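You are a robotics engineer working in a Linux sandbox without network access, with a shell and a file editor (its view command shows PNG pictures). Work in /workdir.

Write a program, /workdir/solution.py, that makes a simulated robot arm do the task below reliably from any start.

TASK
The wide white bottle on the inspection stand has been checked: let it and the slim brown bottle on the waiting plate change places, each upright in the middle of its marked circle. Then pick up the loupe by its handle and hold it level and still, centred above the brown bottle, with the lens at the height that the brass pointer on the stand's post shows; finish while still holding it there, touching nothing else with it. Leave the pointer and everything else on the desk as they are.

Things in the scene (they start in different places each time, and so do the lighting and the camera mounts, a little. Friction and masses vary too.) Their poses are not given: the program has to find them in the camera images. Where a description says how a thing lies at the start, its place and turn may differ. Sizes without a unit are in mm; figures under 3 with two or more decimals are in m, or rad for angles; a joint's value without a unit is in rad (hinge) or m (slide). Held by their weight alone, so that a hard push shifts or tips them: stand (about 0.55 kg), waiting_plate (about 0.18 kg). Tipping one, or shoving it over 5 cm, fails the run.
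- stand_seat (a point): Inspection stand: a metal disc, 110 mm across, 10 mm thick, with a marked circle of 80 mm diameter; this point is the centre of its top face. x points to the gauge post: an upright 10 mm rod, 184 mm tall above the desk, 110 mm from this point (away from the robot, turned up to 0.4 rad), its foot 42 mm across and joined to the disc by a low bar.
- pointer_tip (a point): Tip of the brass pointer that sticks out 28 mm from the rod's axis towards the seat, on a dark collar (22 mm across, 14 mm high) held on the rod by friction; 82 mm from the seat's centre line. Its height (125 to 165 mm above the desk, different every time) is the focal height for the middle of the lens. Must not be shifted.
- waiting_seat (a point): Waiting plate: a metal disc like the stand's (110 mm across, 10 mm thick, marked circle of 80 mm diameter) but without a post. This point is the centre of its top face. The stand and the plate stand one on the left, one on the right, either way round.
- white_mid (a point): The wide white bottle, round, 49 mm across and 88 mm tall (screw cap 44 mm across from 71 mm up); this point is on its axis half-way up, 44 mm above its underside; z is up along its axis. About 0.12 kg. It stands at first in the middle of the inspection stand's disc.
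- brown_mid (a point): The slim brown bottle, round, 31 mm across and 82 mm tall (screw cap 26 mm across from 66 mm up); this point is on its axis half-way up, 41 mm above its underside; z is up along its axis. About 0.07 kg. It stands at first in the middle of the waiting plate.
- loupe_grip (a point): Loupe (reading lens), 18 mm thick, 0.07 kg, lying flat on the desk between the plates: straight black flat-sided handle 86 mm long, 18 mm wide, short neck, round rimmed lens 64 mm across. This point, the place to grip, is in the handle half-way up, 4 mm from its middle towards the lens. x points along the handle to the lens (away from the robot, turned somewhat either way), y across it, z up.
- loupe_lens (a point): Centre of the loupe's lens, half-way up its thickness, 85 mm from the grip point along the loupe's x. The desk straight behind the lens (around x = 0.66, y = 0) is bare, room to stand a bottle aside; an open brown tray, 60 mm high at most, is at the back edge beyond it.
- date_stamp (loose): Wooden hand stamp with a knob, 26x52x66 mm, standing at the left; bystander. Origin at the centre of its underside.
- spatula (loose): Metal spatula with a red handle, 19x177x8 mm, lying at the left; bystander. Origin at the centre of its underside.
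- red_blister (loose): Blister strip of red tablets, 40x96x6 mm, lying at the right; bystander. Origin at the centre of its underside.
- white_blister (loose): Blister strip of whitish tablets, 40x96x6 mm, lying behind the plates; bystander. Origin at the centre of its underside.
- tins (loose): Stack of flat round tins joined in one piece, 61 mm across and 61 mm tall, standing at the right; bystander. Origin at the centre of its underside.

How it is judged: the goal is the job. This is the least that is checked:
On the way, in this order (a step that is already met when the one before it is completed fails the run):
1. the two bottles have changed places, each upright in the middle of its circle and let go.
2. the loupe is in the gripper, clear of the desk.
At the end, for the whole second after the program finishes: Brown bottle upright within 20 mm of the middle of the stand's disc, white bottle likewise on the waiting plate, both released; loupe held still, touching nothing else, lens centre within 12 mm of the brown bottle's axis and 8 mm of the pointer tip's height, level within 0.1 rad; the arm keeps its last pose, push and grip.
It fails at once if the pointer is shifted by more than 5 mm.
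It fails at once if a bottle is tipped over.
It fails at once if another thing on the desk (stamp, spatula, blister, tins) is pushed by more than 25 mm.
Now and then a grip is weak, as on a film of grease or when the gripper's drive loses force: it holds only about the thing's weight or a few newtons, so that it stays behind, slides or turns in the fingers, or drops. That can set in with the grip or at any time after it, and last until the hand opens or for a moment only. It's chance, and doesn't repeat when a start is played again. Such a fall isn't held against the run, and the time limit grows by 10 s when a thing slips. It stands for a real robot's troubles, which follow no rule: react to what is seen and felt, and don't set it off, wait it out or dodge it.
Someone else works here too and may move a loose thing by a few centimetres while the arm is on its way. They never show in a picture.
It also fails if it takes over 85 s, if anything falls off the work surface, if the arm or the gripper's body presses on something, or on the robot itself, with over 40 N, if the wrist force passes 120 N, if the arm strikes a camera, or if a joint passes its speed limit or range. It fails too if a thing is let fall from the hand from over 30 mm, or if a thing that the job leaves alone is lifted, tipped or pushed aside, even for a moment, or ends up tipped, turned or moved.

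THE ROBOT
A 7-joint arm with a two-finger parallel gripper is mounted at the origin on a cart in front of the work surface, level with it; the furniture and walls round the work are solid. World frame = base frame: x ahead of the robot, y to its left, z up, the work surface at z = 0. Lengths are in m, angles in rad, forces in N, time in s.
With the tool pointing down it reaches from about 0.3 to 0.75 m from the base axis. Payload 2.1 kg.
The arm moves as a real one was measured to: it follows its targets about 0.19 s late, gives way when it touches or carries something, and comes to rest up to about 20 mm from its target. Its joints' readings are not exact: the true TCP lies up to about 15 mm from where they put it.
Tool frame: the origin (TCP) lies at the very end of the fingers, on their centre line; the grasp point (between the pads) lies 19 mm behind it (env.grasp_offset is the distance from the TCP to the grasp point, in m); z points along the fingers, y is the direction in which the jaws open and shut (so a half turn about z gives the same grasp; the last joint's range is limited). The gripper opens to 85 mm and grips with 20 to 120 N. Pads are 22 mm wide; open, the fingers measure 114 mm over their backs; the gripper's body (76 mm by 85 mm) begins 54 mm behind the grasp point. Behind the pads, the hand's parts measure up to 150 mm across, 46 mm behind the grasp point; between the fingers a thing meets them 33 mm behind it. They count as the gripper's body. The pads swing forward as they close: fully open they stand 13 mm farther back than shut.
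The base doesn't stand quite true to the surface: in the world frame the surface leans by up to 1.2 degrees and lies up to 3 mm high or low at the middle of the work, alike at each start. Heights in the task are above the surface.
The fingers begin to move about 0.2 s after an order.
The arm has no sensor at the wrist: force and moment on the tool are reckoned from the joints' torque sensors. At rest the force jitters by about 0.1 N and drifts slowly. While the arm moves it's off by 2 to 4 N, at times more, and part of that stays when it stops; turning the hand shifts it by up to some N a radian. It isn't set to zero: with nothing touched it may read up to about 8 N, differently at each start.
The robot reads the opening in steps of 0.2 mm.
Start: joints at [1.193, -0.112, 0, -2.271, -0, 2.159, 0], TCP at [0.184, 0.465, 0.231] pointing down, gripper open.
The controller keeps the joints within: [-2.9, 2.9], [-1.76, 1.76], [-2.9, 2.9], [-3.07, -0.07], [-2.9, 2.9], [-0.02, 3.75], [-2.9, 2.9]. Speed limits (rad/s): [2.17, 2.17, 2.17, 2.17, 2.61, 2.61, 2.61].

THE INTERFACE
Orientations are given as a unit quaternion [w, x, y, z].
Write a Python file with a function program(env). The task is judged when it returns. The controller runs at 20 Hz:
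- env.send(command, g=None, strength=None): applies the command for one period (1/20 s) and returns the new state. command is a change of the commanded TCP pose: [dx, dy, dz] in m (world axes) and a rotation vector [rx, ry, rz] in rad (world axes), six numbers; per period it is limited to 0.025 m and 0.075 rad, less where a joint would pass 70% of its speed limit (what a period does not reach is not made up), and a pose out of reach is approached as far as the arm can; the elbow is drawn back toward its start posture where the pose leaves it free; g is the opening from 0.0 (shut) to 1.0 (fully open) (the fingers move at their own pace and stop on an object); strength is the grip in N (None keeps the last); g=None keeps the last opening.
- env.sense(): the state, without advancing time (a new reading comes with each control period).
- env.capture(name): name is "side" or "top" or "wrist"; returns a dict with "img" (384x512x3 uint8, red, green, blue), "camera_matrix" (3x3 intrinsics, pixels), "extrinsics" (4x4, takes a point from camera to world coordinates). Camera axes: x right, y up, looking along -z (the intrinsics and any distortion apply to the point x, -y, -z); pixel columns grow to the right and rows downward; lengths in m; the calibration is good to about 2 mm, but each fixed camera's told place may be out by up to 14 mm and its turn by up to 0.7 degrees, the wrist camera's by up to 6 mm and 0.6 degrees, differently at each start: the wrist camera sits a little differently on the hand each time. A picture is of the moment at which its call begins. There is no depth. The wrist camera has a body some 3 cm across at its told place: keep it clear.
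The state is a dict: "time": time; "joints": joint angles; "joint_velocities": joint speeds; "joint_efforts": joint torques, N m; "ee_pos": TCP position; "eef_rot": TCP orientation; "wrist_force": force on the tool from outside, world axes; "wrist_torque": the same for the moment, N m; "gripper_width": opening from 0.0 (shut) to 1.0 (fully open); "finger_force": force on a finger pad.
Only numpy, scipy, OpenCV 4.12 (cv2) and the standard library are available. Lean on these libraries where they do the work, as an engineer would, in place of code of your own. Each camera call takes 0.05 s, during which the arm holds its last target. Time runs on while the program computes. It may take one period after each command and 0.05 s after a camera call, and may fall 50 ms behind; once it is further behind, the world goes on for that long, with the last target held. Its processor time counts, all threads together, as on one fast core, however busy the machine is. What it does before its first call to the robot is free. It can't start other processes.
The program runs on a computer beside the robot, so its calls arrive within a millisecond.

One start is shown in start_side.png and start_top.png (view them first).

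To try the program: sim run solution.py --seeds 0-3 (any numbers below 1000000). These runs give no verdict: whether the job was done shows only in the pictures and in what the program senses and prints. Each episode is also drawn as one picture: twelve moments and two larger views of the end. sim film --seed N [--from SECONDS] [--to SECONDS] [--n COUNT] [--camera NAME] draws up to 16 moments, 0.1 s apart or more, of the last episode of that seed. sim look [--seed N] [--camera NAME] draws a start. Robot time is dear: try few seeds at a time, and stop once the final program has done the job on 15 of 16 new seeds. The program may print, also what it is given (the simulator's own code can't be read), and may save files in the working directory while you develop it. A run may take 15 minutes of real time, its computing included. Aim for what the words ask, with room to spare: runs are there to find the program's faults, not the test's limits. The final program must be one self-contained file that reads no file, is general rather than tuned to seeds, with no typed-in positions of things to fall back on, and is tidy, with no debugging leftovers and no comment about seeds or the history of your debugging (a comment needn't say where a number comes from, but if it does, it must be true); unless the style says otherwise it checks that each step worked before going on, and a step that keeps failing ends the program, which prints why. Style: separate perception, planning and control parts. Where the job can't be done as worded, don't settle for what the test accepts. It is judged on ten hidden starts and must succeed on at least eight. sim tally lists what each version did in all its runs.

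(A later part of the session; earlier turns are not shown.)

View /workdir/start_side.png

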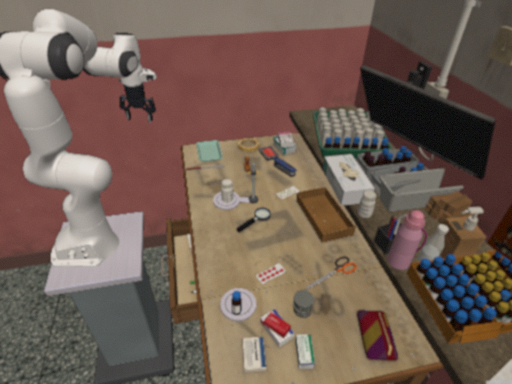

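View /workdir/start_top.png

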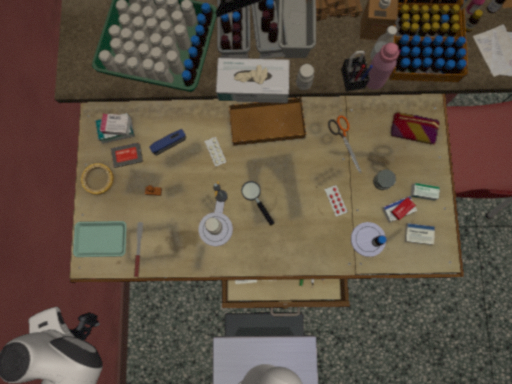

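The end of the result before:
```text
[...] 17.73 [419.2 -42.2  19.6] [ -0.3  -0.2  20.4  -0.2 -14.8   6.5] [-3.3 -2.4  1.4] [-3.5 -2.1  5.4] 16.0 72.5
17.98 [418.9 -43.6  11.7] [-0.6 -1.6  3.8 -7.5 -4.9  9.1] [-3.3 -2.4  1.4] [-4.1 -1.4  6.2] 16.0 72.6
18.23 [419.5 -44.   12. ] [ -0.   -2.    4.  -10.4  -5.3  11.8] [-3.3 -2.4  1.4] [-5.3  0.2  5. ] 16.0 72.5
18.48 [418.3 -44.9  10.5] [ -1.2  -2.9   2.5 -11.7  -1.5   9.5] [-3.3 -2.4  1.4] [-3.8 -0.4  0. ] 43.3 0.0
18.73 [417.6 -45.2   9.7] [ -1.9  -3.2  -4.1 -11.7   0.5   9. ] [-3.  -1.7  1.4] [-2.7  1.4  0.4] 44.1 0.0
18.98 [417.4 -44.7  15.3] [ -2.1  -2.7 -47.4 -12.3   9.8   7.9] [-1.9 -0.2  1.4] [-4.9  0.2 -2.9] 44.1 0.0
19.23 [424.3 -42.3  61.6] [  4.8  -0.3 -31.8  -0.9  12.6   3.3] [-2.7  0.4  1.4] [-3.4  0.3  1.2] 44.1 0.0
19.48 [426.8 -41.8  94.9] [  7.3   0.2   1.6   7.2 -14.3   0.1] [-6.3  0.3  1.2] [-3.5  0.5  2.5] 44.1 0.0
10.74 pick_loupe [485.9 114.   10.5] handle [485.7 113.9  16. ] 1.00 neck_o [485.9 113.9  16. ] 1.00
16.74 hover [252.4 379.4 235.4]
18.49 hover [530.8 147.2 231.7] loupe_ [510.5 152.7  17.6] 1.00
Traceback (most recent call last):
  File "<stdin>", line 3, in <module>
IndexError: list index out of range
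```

```bash
cd /workdir && awk 'length>120' solution.py; md5sum solution.py && sim run solution.py --seeds 300-307
```

```text
b12594c3727816642cfeaef893416f35  solution.py
seed 300: ran (56.13 s, 0.08 s of it while the program computed)
  peaks (forces smoothed over 0.04 s; joint_speed as a share of its limit): {'wrist_N': 8.35, 'joint_speed': 0.46}; upsets: ['loupe was moved 15 mm at 6.1 s']
  printed:
      4.3 s  the pointer is 130.2 mm above the desk
     15.7 s  the white bottle stands on the parking place, 4.8 mm from the middle
     29.1 s  the brown bottle stands on the stand, 4.8 mm from the middle
     41.3 s  the white bottle stands on the waiting plate, 2.9 mm from the middle
     54.8 s  done: by the wrist camera the lens is 1.3 mm off the bottle's axis, -0.1 mm off the pointer's height and tilted 0.006 rad
seed 301: ran (58.01 s, 0.06 s of it while the program computed)
  peaks (forces smoothed over 0.04 s; joint_speed as a share of its limit): {'wrist_N': 10.4, 'joint_speed': 0.53}; upsets: ['loupe was moved 23 mm at 3.0 s']
  printed:
      4.2 s  the pointer is 143.7 mm above the desk
     15.5 s  the white bottle stands on the parking place, 4.0 mm from the middle
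     29.0 s  the brown bottle stands on the stand, 3.6 mm from the middle
     41.6 s  the white bottle stands on the waiting plate, 4.5 mm from the middle
     56.7 s  done: by the wrist camera the lens is 0.8 mm off the bottle's axis, +1.1 mm off the pointer's height and tilted 0.005 rad
seed 302: ran (57.26 s, 0.21 s of it while the program computed)
  peaks (forces smoothed over 0.04 s; joint_speed as a share of its limit): {'wrist_N': 8.36, 'joint_speed': 0.5}; upsets: ['loupe was moved 35 mm at 3.4 s']
  printed:
      4.3 s  the pointer is 151.5 mm above the desk
     16.6 s  the white bottle stands on the parking place, 5.6 mm from the middle
     30.3 s  the brown bottle stands on the stand, 4.2 mm from the middle
     42.3 s  the white bottle stands on the waiting plate, 3.3 mm from the middle
     55.9 s  done: by the wrist camera the lens is 1.7 mm off the bottle's axis, -0.1 mm off the pointer's height and tilted 0.007 rad
seed 303: ran (60.51 s, 0.16 s of it while the program computed)
  peaks (forces smoothed over 0.04 s; joint_speed as a share of its limit): {'wrist_N': 9.74, 'joint_speed': 0.42}
  printed:
      4.5 s  the pointer is 136.3 mm above the desk
     16.4 s  the white bottle stands on the parking place, 4.7 mm from the middle
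     30.2 s  the brown bottle stands on the stand, 4.2 mm from the middle
     37.7 s  moving the white bottle to the waiting plate: the grip has lost its force
     44.8 s  the white bottle stands on the waiting plate, 1.5 mm from the middle
     59.2 s  done: by the wrist camera the lens is 1.6 mm off the bottle's axis, -0.0 mm off the pointer's height and tilted 0.006 rad
seed 304: ran (62.75 s, 0.15 s of it while the program computed)
  peaks (forces smoothed over 0.04 s; joint_speed as a share of its limit): {'wrist_N': 8.01, 'joint_speed': 0.53}
  printed:
      4.7 s  the pointer is 153.0 mm above the desk
     16.1 s  the white bottle stands on the parking place, 4.1 mm from the middle
     27.1 s  moving the brown bottle to the stand: the grip has lost its force
     35.0 s  the brown bottle stands on the stand, 2.9 mm from the middle
     47.6 s  the white bottle stands on the waiting plate, 6.3 mm from the middle
     61.4 s  done: by the wrist camera the lens is 1.5 mm off the bottle's axis, +0.1 mm off the pointer's height and tilted 0.007 rad
seed 305: ran (58.65 s, 0.05 s of it while the program computed)
  peaks (forces smoothed over 0.04 s; joint_speed as a share of its limit): {'wrist_N': 8.77, 'joint_speed': 0.39}; upsets: ['loupe was moved 32 mm at 1.9 s']
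  printed:
      4.2 s  the pointer is 152.2 mm above the desk
     15.0 s  the white bottle stands on the parking place, 5.1 mm from the middle
     22.1 s  moving the brown bottle to the stand: it slipped in the fingers
     31.1 s  the brown bottle stands on the stand, 3.2 mm from the middle
     43.6 s  the white bottle stands on the waiting plate, 4.5 mm from the middle
     57.3 s  done: by the wrist camera the lens is 1.0 mm off the bottle's axis, -1.0 mm off the pointer's height and tilted 0.000 rad
seed 306: ran (62.09 s, 0.19 s of it while the program computed)
  peaks (forces smoothed over 0.04 s; joint_speed as a share of its limit): {'wrist_N': 11.34, 'joint_speed': 0.47}; upsets: ['loupe was moved 31 mm at 2.5 s']
  printed:
      3.8 s  the pointer is 140.2 mm above the desk
     12.2 s  moving the white bottle to the parking place: it slipped in the fingers
     15.1 s  moving the white bottle to the parking place: the grip has lost its force
     23.7 s  the white bottle stands on the parking place, 2.8 mm from the middle
     36.5 s  the brown bottle stands on the stand, 3.3 mm from the middle
     47.8 s  the white bottle stands on the waiting plate, 2.8 mm from the middle
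     60.7 s  done: by the wrist camera the lens is 0.6 mm off the bottle's axis, +0.2 mm off the pointer's height and tilted 0.004 rad
seed 307: ran (71.04 s, 0.19 s of it while the program computed)
  peaks (forces smoothed over 0.04 s; joint_speed as a share of its limit): {'wrist_N': 9.97, 'joint_speed': 0.58}
  printed:
      5.2 s  the pointer is 153.1 mm above the desk
     17.7 s  the white bottle stands on the parking place, 4.4 mm from the middle
     31.6 s  the brown bottle stands on the stand, 3.3 mm from the middle
     43.9 s  the white bottle stands on the waiting plate, 1.5 mm from the middle
     57.1 s  holding the loupe over the brown bottle: it slipped in the fingers
     69.7 s  done: by the wrist camera the lens is 1.3 mm off the bottle's axis, -0.1 mm off the pointer's height and tilted 0.006 rad
seed 300 drawn, picture: /workdir/pics/film_90_300.png
seed 301 drawn, picture: /workdir/pics/film_90_301.png
seed 302 drawn, picture: /workdir/pics/film_90_302.png
seed 303 drawn, picture: /workdir/pics/film_90_303.png
seed 304 drawn, picture: /workdir/pics/film_90_304.png
seed 305 drawn, picture: /workdir/pics/film_90_305.png
seed 306 drawn, picture: /workdir/pics/film_90_306.png
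seed 307 drawn, picture: /workdir/pics/film_90_307.png
8 run
```

```bash
cd /workdir && sim film --seed 307 --from 50 --to 57.5 --n 16 --camera wrist; sim run solution.py --seeds 308-315
```

```text
picture: /workdir/pics/part_6_307.png
seed 308: ran (57.18 s, 0.07 s of it while the program computed)
  peaks (forces smoothed over 0.04 s; joint_speed as a share of its limit): {'wrist_N': 8.62, 'joint_speed': 0.41}; upsets: ['loupe was moved 21 mm at 3.1 s']
  printed:
      4.3 s  the pointer is 157.1 mm above the desk
     15.2 s  the white bottle stands on the parking place, 3.4 mm from the middle
     30.3 s  the brown bottle stands on the stand, 3.6 mm from the middle
     42.1 s  the white bottle stands on the waiting plate, 4.0 mm from the middle
     55.8 s  done: by the wrist camera the lens is 0.6 mm off the bottle's axis, +0.1 mm off the pointer's height and tilted 0.006 rad
seed 309: ran (74.28 s, 0.33 s of it while the program computed)
  peaks (forces smoothed over 0.04 s; joint_speed as a share of its limit): {'wrist_N': 9.8, 'joint_speed': 0.41}
  printed:
      5.1 s  the pointer is 134.4 mm above the desk
     16.2 s  the white bottle stands on the parking place, 4.7 mm from the middle
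     29.8 s  the brown bottle stands on the stand, 4.2 mm from the middle
     36.9 s  moving the white bottle to the waiting plate: the grip has lost its force
     44.3 s  the white bottle stands on the waiting plate, 5.0 mm from the middle
     55.2 s  holding the loupe over the brown bottle: it slipped in the fingers
     62.5 s  holding the loupe over the brown bottle: it slipped in the fingers
     72.9 s  done: by the wrist camera the lens is 1.1 mm off the bottle's axis, +0.8 mm off the pointer's height and tilted 0.006 rad
seed 310: ran (74.44 s, 0.14 s of it while the program computed)
  peaks (forces smoothed over 0.04 s; joint_speed as a share of its limit): {'wrist_N': 9.88, 'joint_speed': 0.44}
  printed:
      5.3 s  the pointer is 129.0 mm above the desk
     17.3 s  the white bottle stands on the parking place, 3.7 mm from the middle
     24.5 s  moving the brown bottle to the stand: the grip has lost its force
     34.6 s  the brown bottle stands on the stand, 3.1 mm from the middle
     46.4 s  the white bottle stands on the waiting plate, 4.7 mm from the middle
     62.4 s  holding the loupe over the brown bottle: it slipped in the fingers
     73.1 s  done: by the wrist camera the lens is 1.0 mm off the bottle's axis, -0.3 mm off the pointer's height and tilted 0.004 rad
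seed 311: ran (59.33 s, 0.07 s of it while the program computed)
  peaks (forces smoothed over 0.04 s; joint_speed as a share of its limit): {'wrist_N': 9.37, 'joint_speed': 0.51}
  printed:
      4.8 s  the pointer is 162.7 mm above the desk
     16.4 s  moving the white bottle to the parking place: the grip has lost its force
     17.2 s  the white bottle stands on the parking place, 1.2 mm from the middle
     30.7 s  the brown bottle stands on the stand, 3.8 mm from the middle
     42.8 s  the white bottle stands on the waiting plate, 3.3 mm from the middle
     58.0 s  done: by the wrist camera the lens is 1.8 mm off the bottle's axis, -0.1 mm off the pointer's height and tilted 0.006 rad
seed 312: ran (57.97 s, 0.22 s of it while the program computed)
  peaks (forces smoothed over 0.04 s; joint_speed as a share of its limit): {'wrist_N': 10.18, 'joint_speed': 0.48}; upsets: ['loupe was moved 31 mm at 12.0 s']
  printed:
      5.0 s  the pointer is 143.2 mm above the desk
     17.6 s  the white bottle stands on the parking place, 3.7 mm from the middle
     31.0 s  the brown bottle stands on the stand, 2.2 mm from the middle
     42.2 s  the white bottle stands on the waiting plate, 4.5 mm from the middle
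     56.6 s  done: by the wrist camera the lens is 1.2 mm off the bottle's axis, +1.0 mm off the pointer's height and tilted 0.008 rad
seed 313: ran (59.93 s, 0.07 s of it while the program computed)
  peaks (forces smoothed over 0.04 s; joint_speed as a share of its limit): {'wrist_N': 9.56, 'joint_speed': 0.39}; upsets: ['loupe was moved 16 mm at 2.0 s']
  printed:
      5.3 s  the pointer is 146.9 mm above the desk
     18.7 s  the white bottle stands on the parking place, 5.2 mm from the middle
     32.7 s  the brown bottle stands on the stand, 4.9 mm from the middle
     45.2 s  the white bottle stands on the waiting plate, 0.6 mm from the middle
     58.6 s  done: by the wrist camera the lens is 0.7 mm off the bottle's axis, -0.4 mm off the pointer's height and tilted 0.002 rad
seed 314: ran (56.43 s, 0.18 s of it while the program computed)
  peaks (forces smoothed over 0.04 s; joint_speed as a share of its limit): {'wrist_N': 9.33, 'joint_speed': 0.44}; upsets: ['loupe was moved 18 mm at 3.4 s']
  printed:
      4.2 s  the pointer is 159.6 mm above the desk
     16.2 s  the white bottle stands on the parking place, 4.9 mm from the middle
     29.9 s  the brown bottle stands on the stand, 3.9 mm from the middle
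     41.6 s  the white bottle stands on the waiting plate, 2.6 mm from the middle
     55.1 s  done: by the wrist camera the lens is 1.2 mm off the bottle's axis, +0.0 mm off the pointer's height and tilted 0.006 rad
seed 315: ran (57.39 s, 0.09 s of it while the program computed)
  peaks (forces smoothed over 0.04 s; joint_speed as a share of its limit): {'wrist_N': 10.98, 'joint_speed': 0.43}
  printed:
      4.8 s  the pointer is 159.7 mm above the desk
     16.9 s  the white bottle stands on the parking place, 5.9 mm from the middle
     30.7 s  the brown bottle stands on the stand, 4.3 mm from the middle
     42.2 s  the white bottle stands on the waiting plate, 3.9 mm from the middle
     56.0 s  done: by the wrist camera the lens is 1.2 mm off the bottle's axis, -0.2 mm off the pointer's height and tilted 0.004 rad
seed 308 drawn, picture: /workdir/pics/film_98_308.png
seed 309 drawn, picture: /workdir/pics/film_98_309.png
seed 310 drawn, picture: /workdir/pics/film_98_310.png
seed 311 drawn, picture: /workdir/pics/film_98_311.png
seed 312 drawn, picture: /workdir/pics/film_98_312.png
seed 313 drawn, picture: /workdir/pics/film_98_313.png
seed 314 drawn, picture: /workdir/pics/film_98_314.png
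seed 315 drawn, picture: /workdir/pics/film_98_315.png
8 run
```

View /workdir/pics/part_6_307.png

```bash
cd /workdir && sim film --seed 309 --from 50 --to 62.5 --n 16 --camera wrist; sim film --seed 310 --from 52.5 --to 62.5 --n 16 --camera wrist; sim tally | tail -4
```

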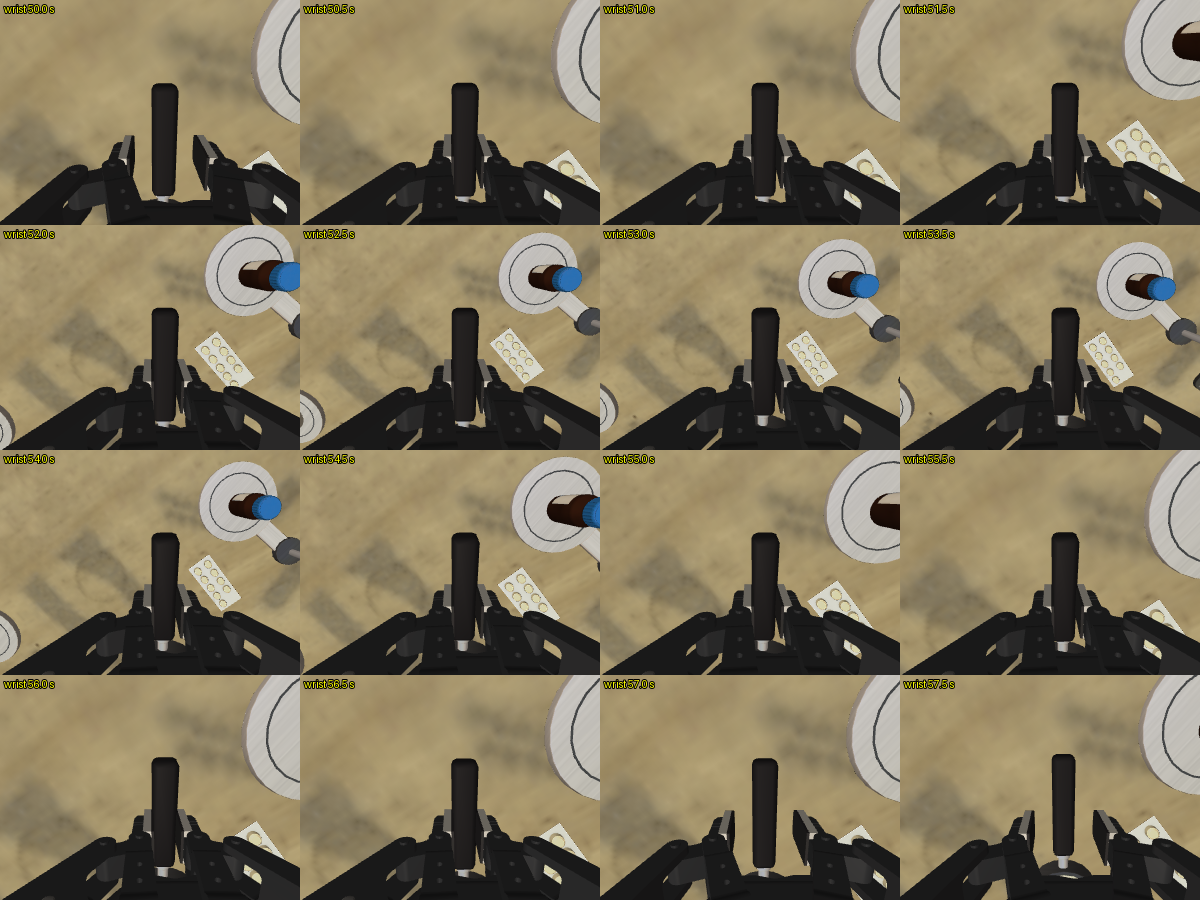

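```text
picture: /workdir/pics/part_7_309.png
picture: /workdir/pics/part_8_310.png
version 20, dev/run_short.py: 1 runs, on seeds 205; peak wrist force 12 N, highest fall 0 mm, largest shift of a thing to be left alone 0 mm
version 21, dev/run_short.py: 1 runs, on seeds 205; peak wrist force 12 N, highest fall 34 mm, largest shift of a thing to be left alone 0 mm
version 22, dev/run_short.py: 3 runs, on seeds 102,205,208; peak wrist force 11 N, highest fall 116 mm, largest shift of a thing to be left alone 0 mm
version 23, solution.py as it stands: 16 runs, on seeds 300-315; peak wrist force 11 N, highest fall 3 mm, largest shift of a thing to be left alone 0 mm
```

View /workdir/pics/part_7_309.png

View /workdir/pics/part_8_310.png

```bash
cd /workdir && python3 - <<'E'
import cv2,glob,numpy as np
for name,rng in (('a',range(300,308)),('b',range(308,316))):
    T=[]
    for s in rng:
        im=cv2.imread(glob.glob(f'pics/film_9*_{s}.png')[0])
        side=cv2.resize(im[490:640,980:1130],(300,300),interpolation=cv2.INTER_CUBIC)
        top=im[780:1080,700:1120]; w=im[825:1125,160:440]
        t=np.hstack([side,w,top]).copy(); cv2.putText(t,str(s),(5,25),0,.8,(0,255,255),2); T.append(t)
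    cv2.imwrite(f'/tmp/{name}.png',np.vstack([np.hstack(T[i:i+2]) for i in range(0,8,2)]))
E
```

View /tmp/a.png

View /tmp/b.png

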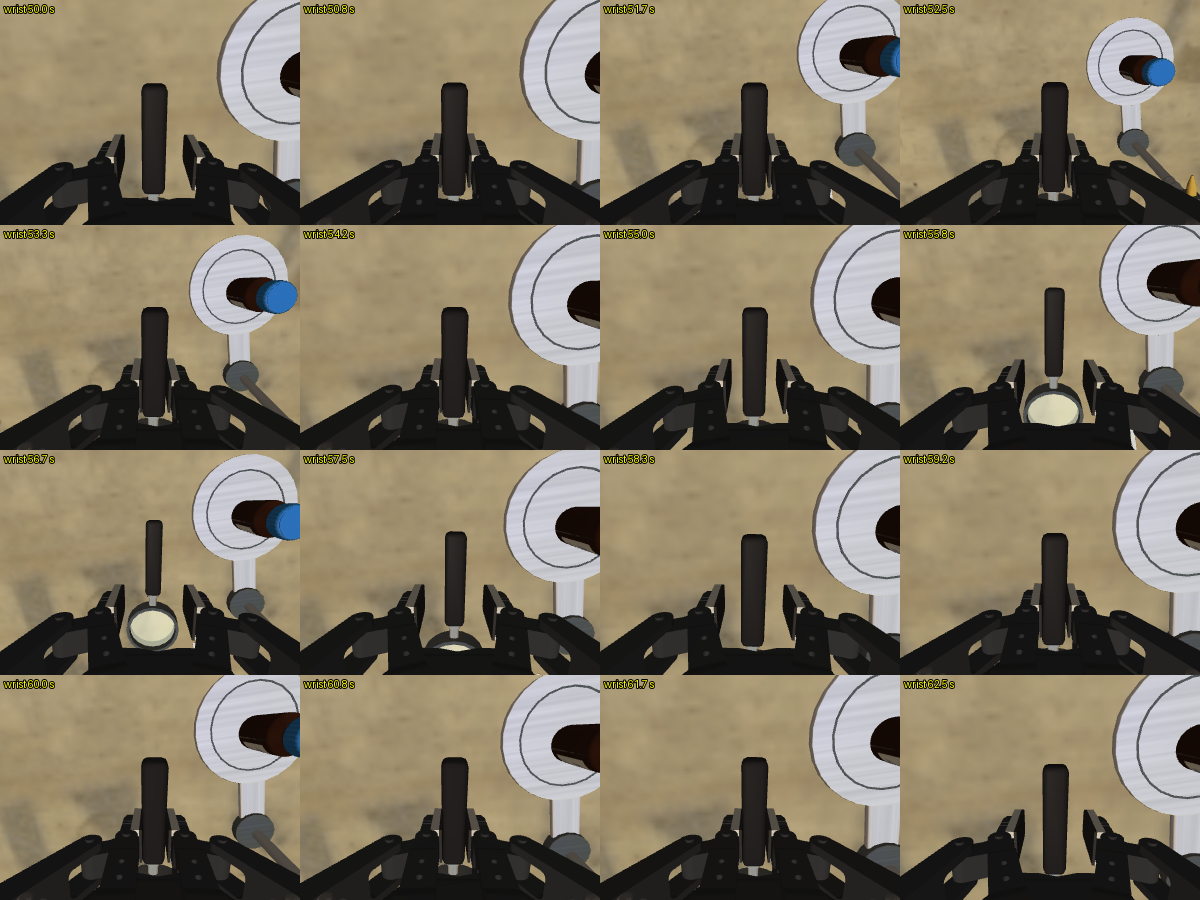

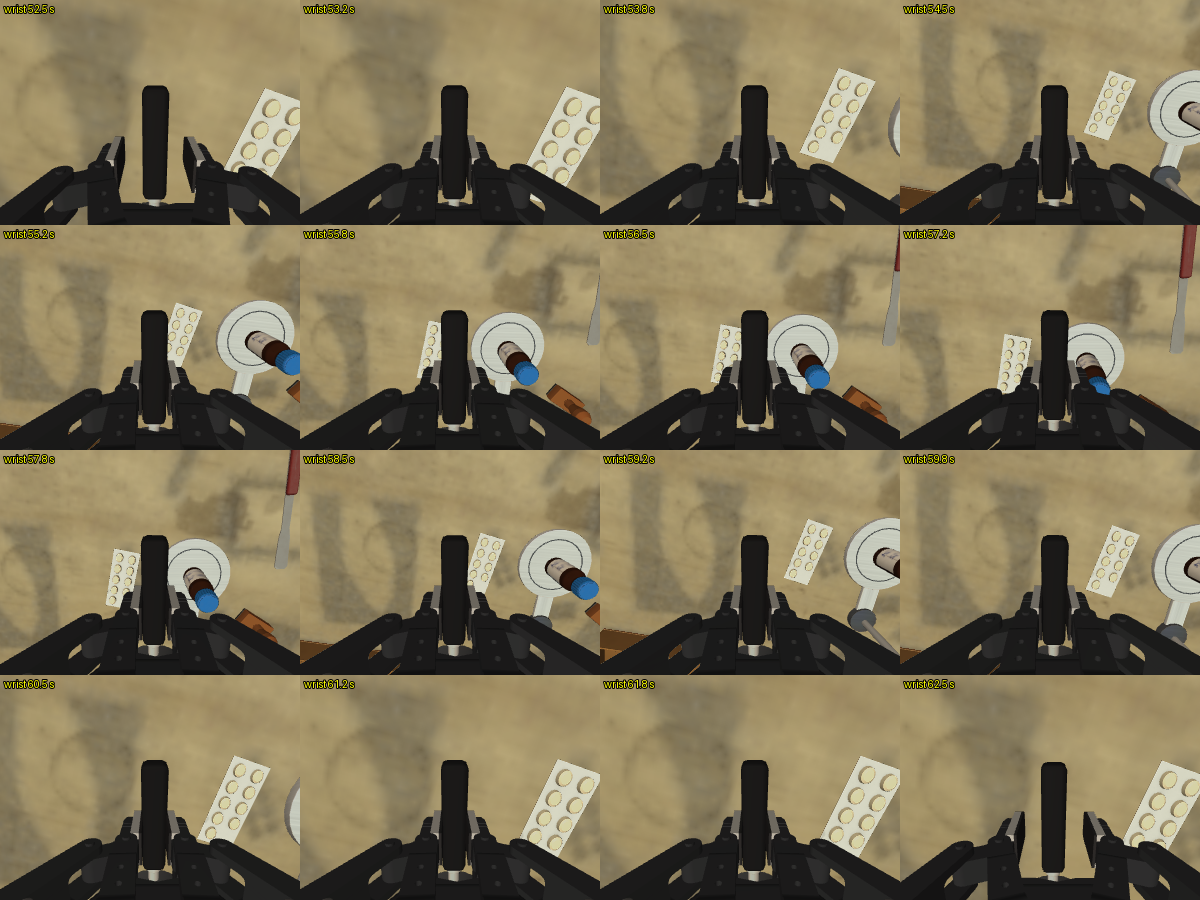

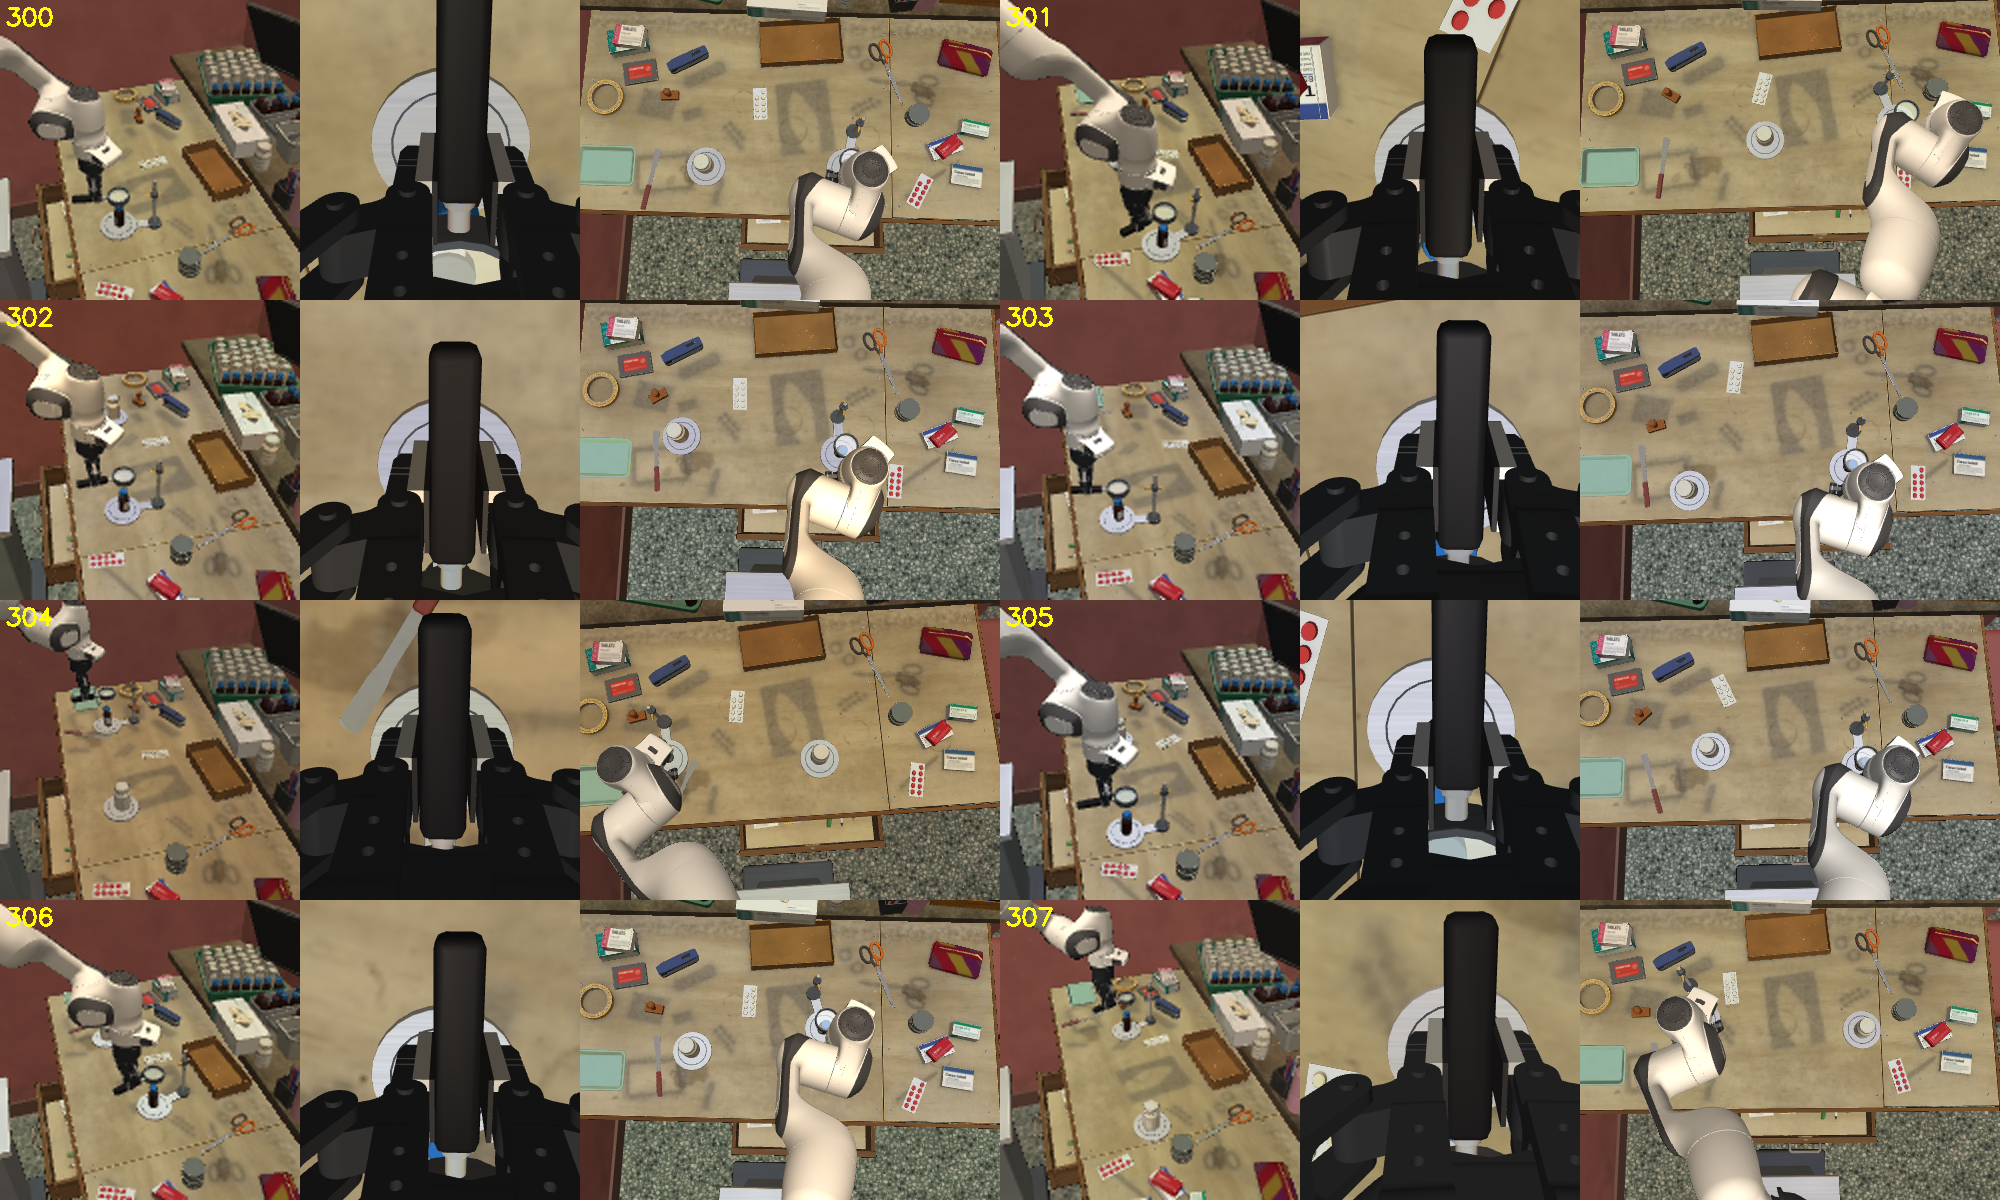

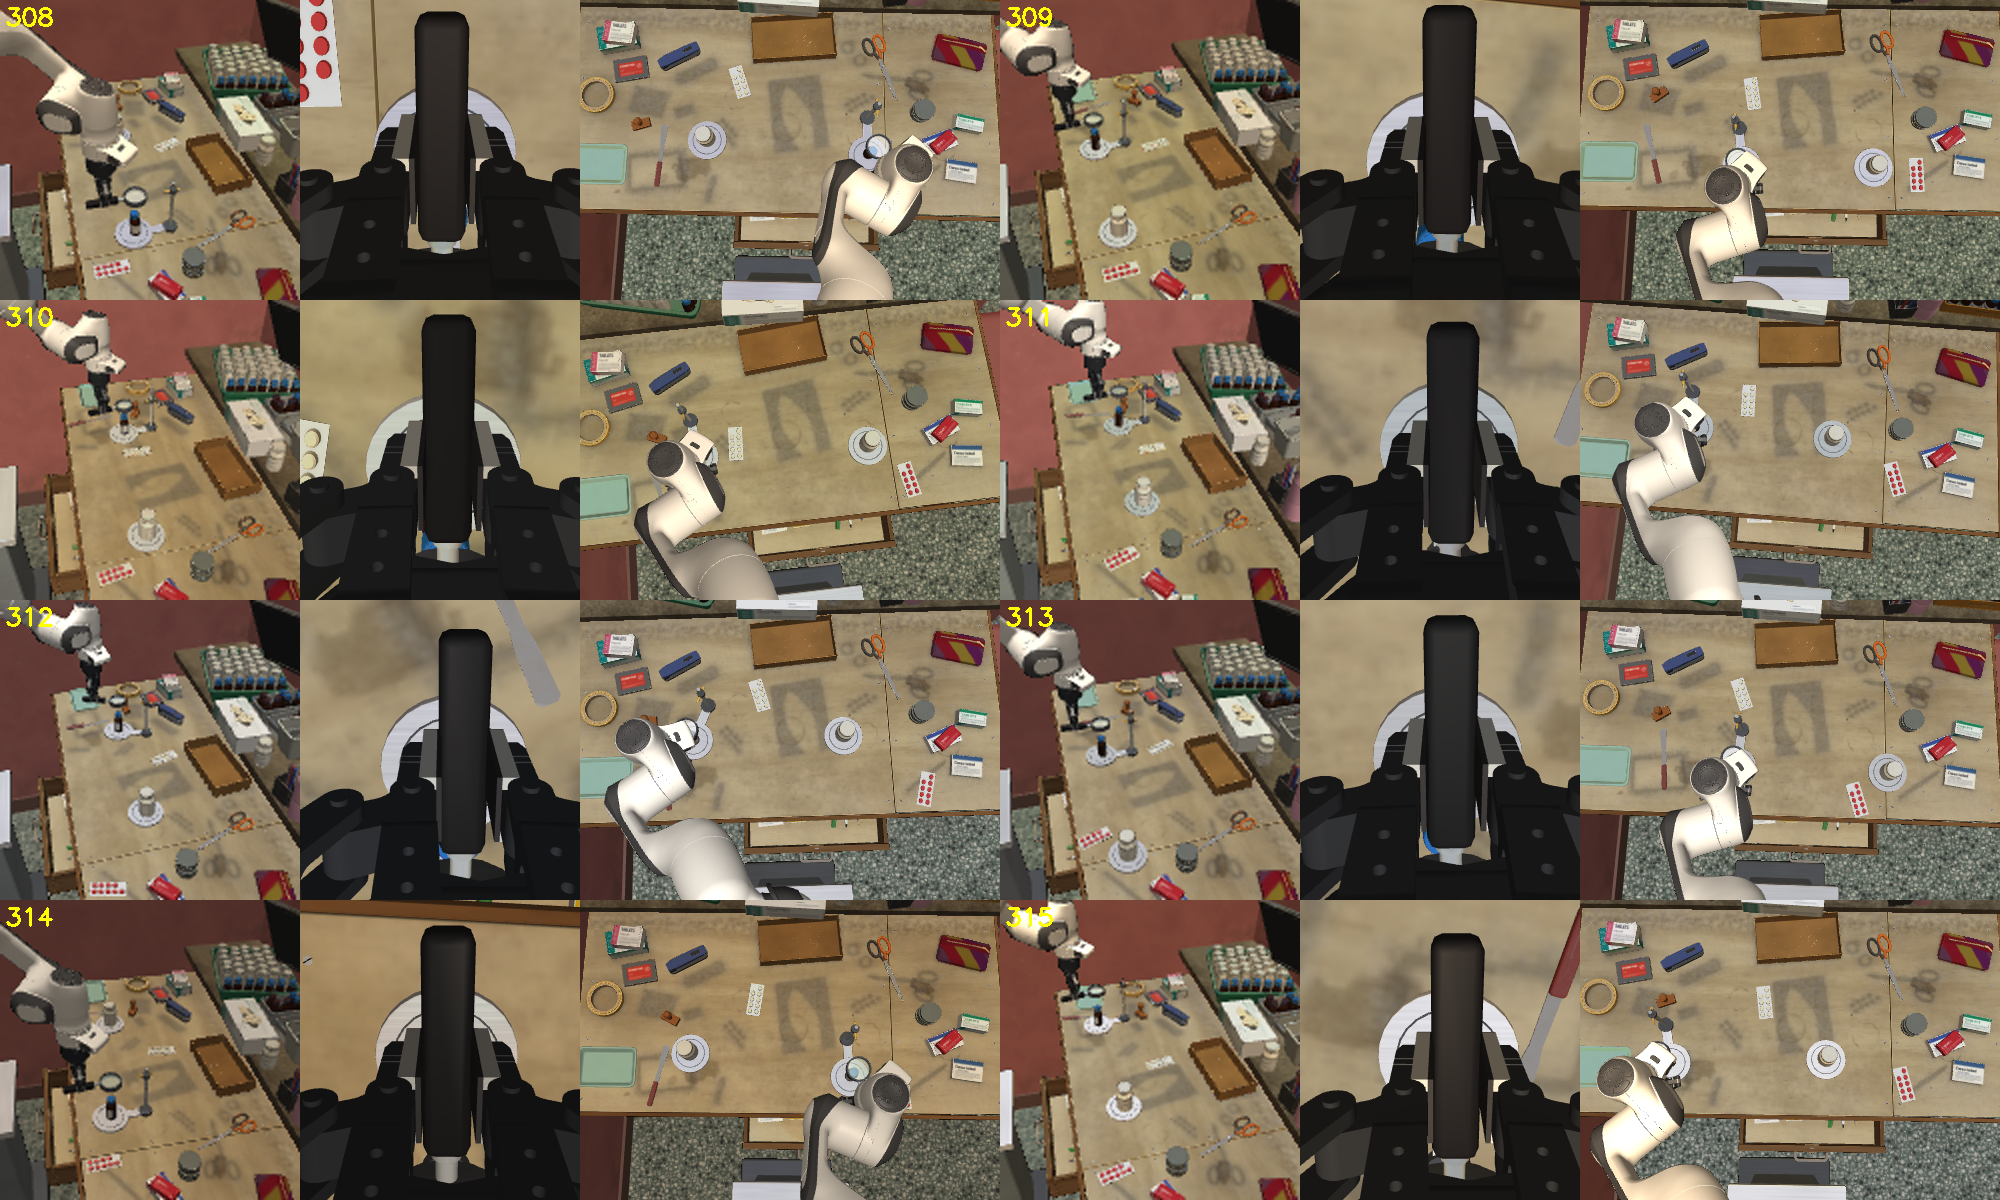

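```bash
cd /workdir && md5sum solution.py; wc -l solution.py; grep -nEi "seed|debug|todo|open\(|pickle|^import|^from" solution.py; sim tally | tail -14
```

```text
b12594c3727816642cfeaef893416f35  solution.py
1282 solution.py
10:from collections import deque
11:from dataclasses import dataclass
12:from functools import cached_property
14:import cv2
15:import numpy as np
16:from scipy.spatial.transform import Rotation
versions 1-11: 52 runs
version 12, solution.py: 4 runs, on seeds 100-103; peak wrist force 9 N, highest fall 0 mm, largest shift of a thing to be left alone 0 mm
version 13, dev/run.py: 1 runs, on seeds 102; peak wrist force 8 N, highest fall 0 mm, largest shift of a thing to be left alone 0 mm
version 14, dev/run.py: 4 runs, on seeds 102-103,205,208; peak wrist force 10 N, highest fall 2 mm, largest shift of a thing to be left alone 0 mm
version 15, solution.py: 10 runs, on seeds 200-209; peak wrist force 11 N, highest fall 0 mm, largest shift of a thing to be left alone 0 mm
version 16, dev/run.py: 1 runs, on seeds 208; peak wrist force 9 N, highest fall 0 mm, largest shift of a thing to be left alone 0 mm
version 17, dev/run_inj.py: 2 runs, on seeds 205,208; peak wrist force 43 N, highest fall 0 mm, largest shift of a thing to be left alone 0 mm
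version 18, dev/run_inj.py: 2 runs, on seeds 205,208; peak wrist force 15 N, highest fall 0 mm, largest shift of a thing to be left alone 0 mm
version 19, dev/run_short.py: 1 runs, on seeds 205; peak wrist force 2 N, highest fall 0 mm, largest shift of a thing to be left alone 0 mm
version 20, dev/run_short.py: 1 runs, on seeds 205; peak wrist force 12 N, highest fall 0 mm, largest shift of a thing to be left alone 0 mm
version 21, dev/run_short.py: 1 runs, on seeds 205; peak wrist force 12 N, highest fall 34 mm, largest shift of a thing to be left alone 0 mm
version 22, dev/run_short.py: 3 runs, on seeds 102,205,208; peak wrist force 11 N, highest fall 116 mm, largest shift of a thing to be left alone 0 mm
version 23, solution.py as it stands: 16 runs, on seeds 300-315; peak wrist force 11 N, highest fall 3 mm, largest shift of a thing to be left alone 0 mm
```

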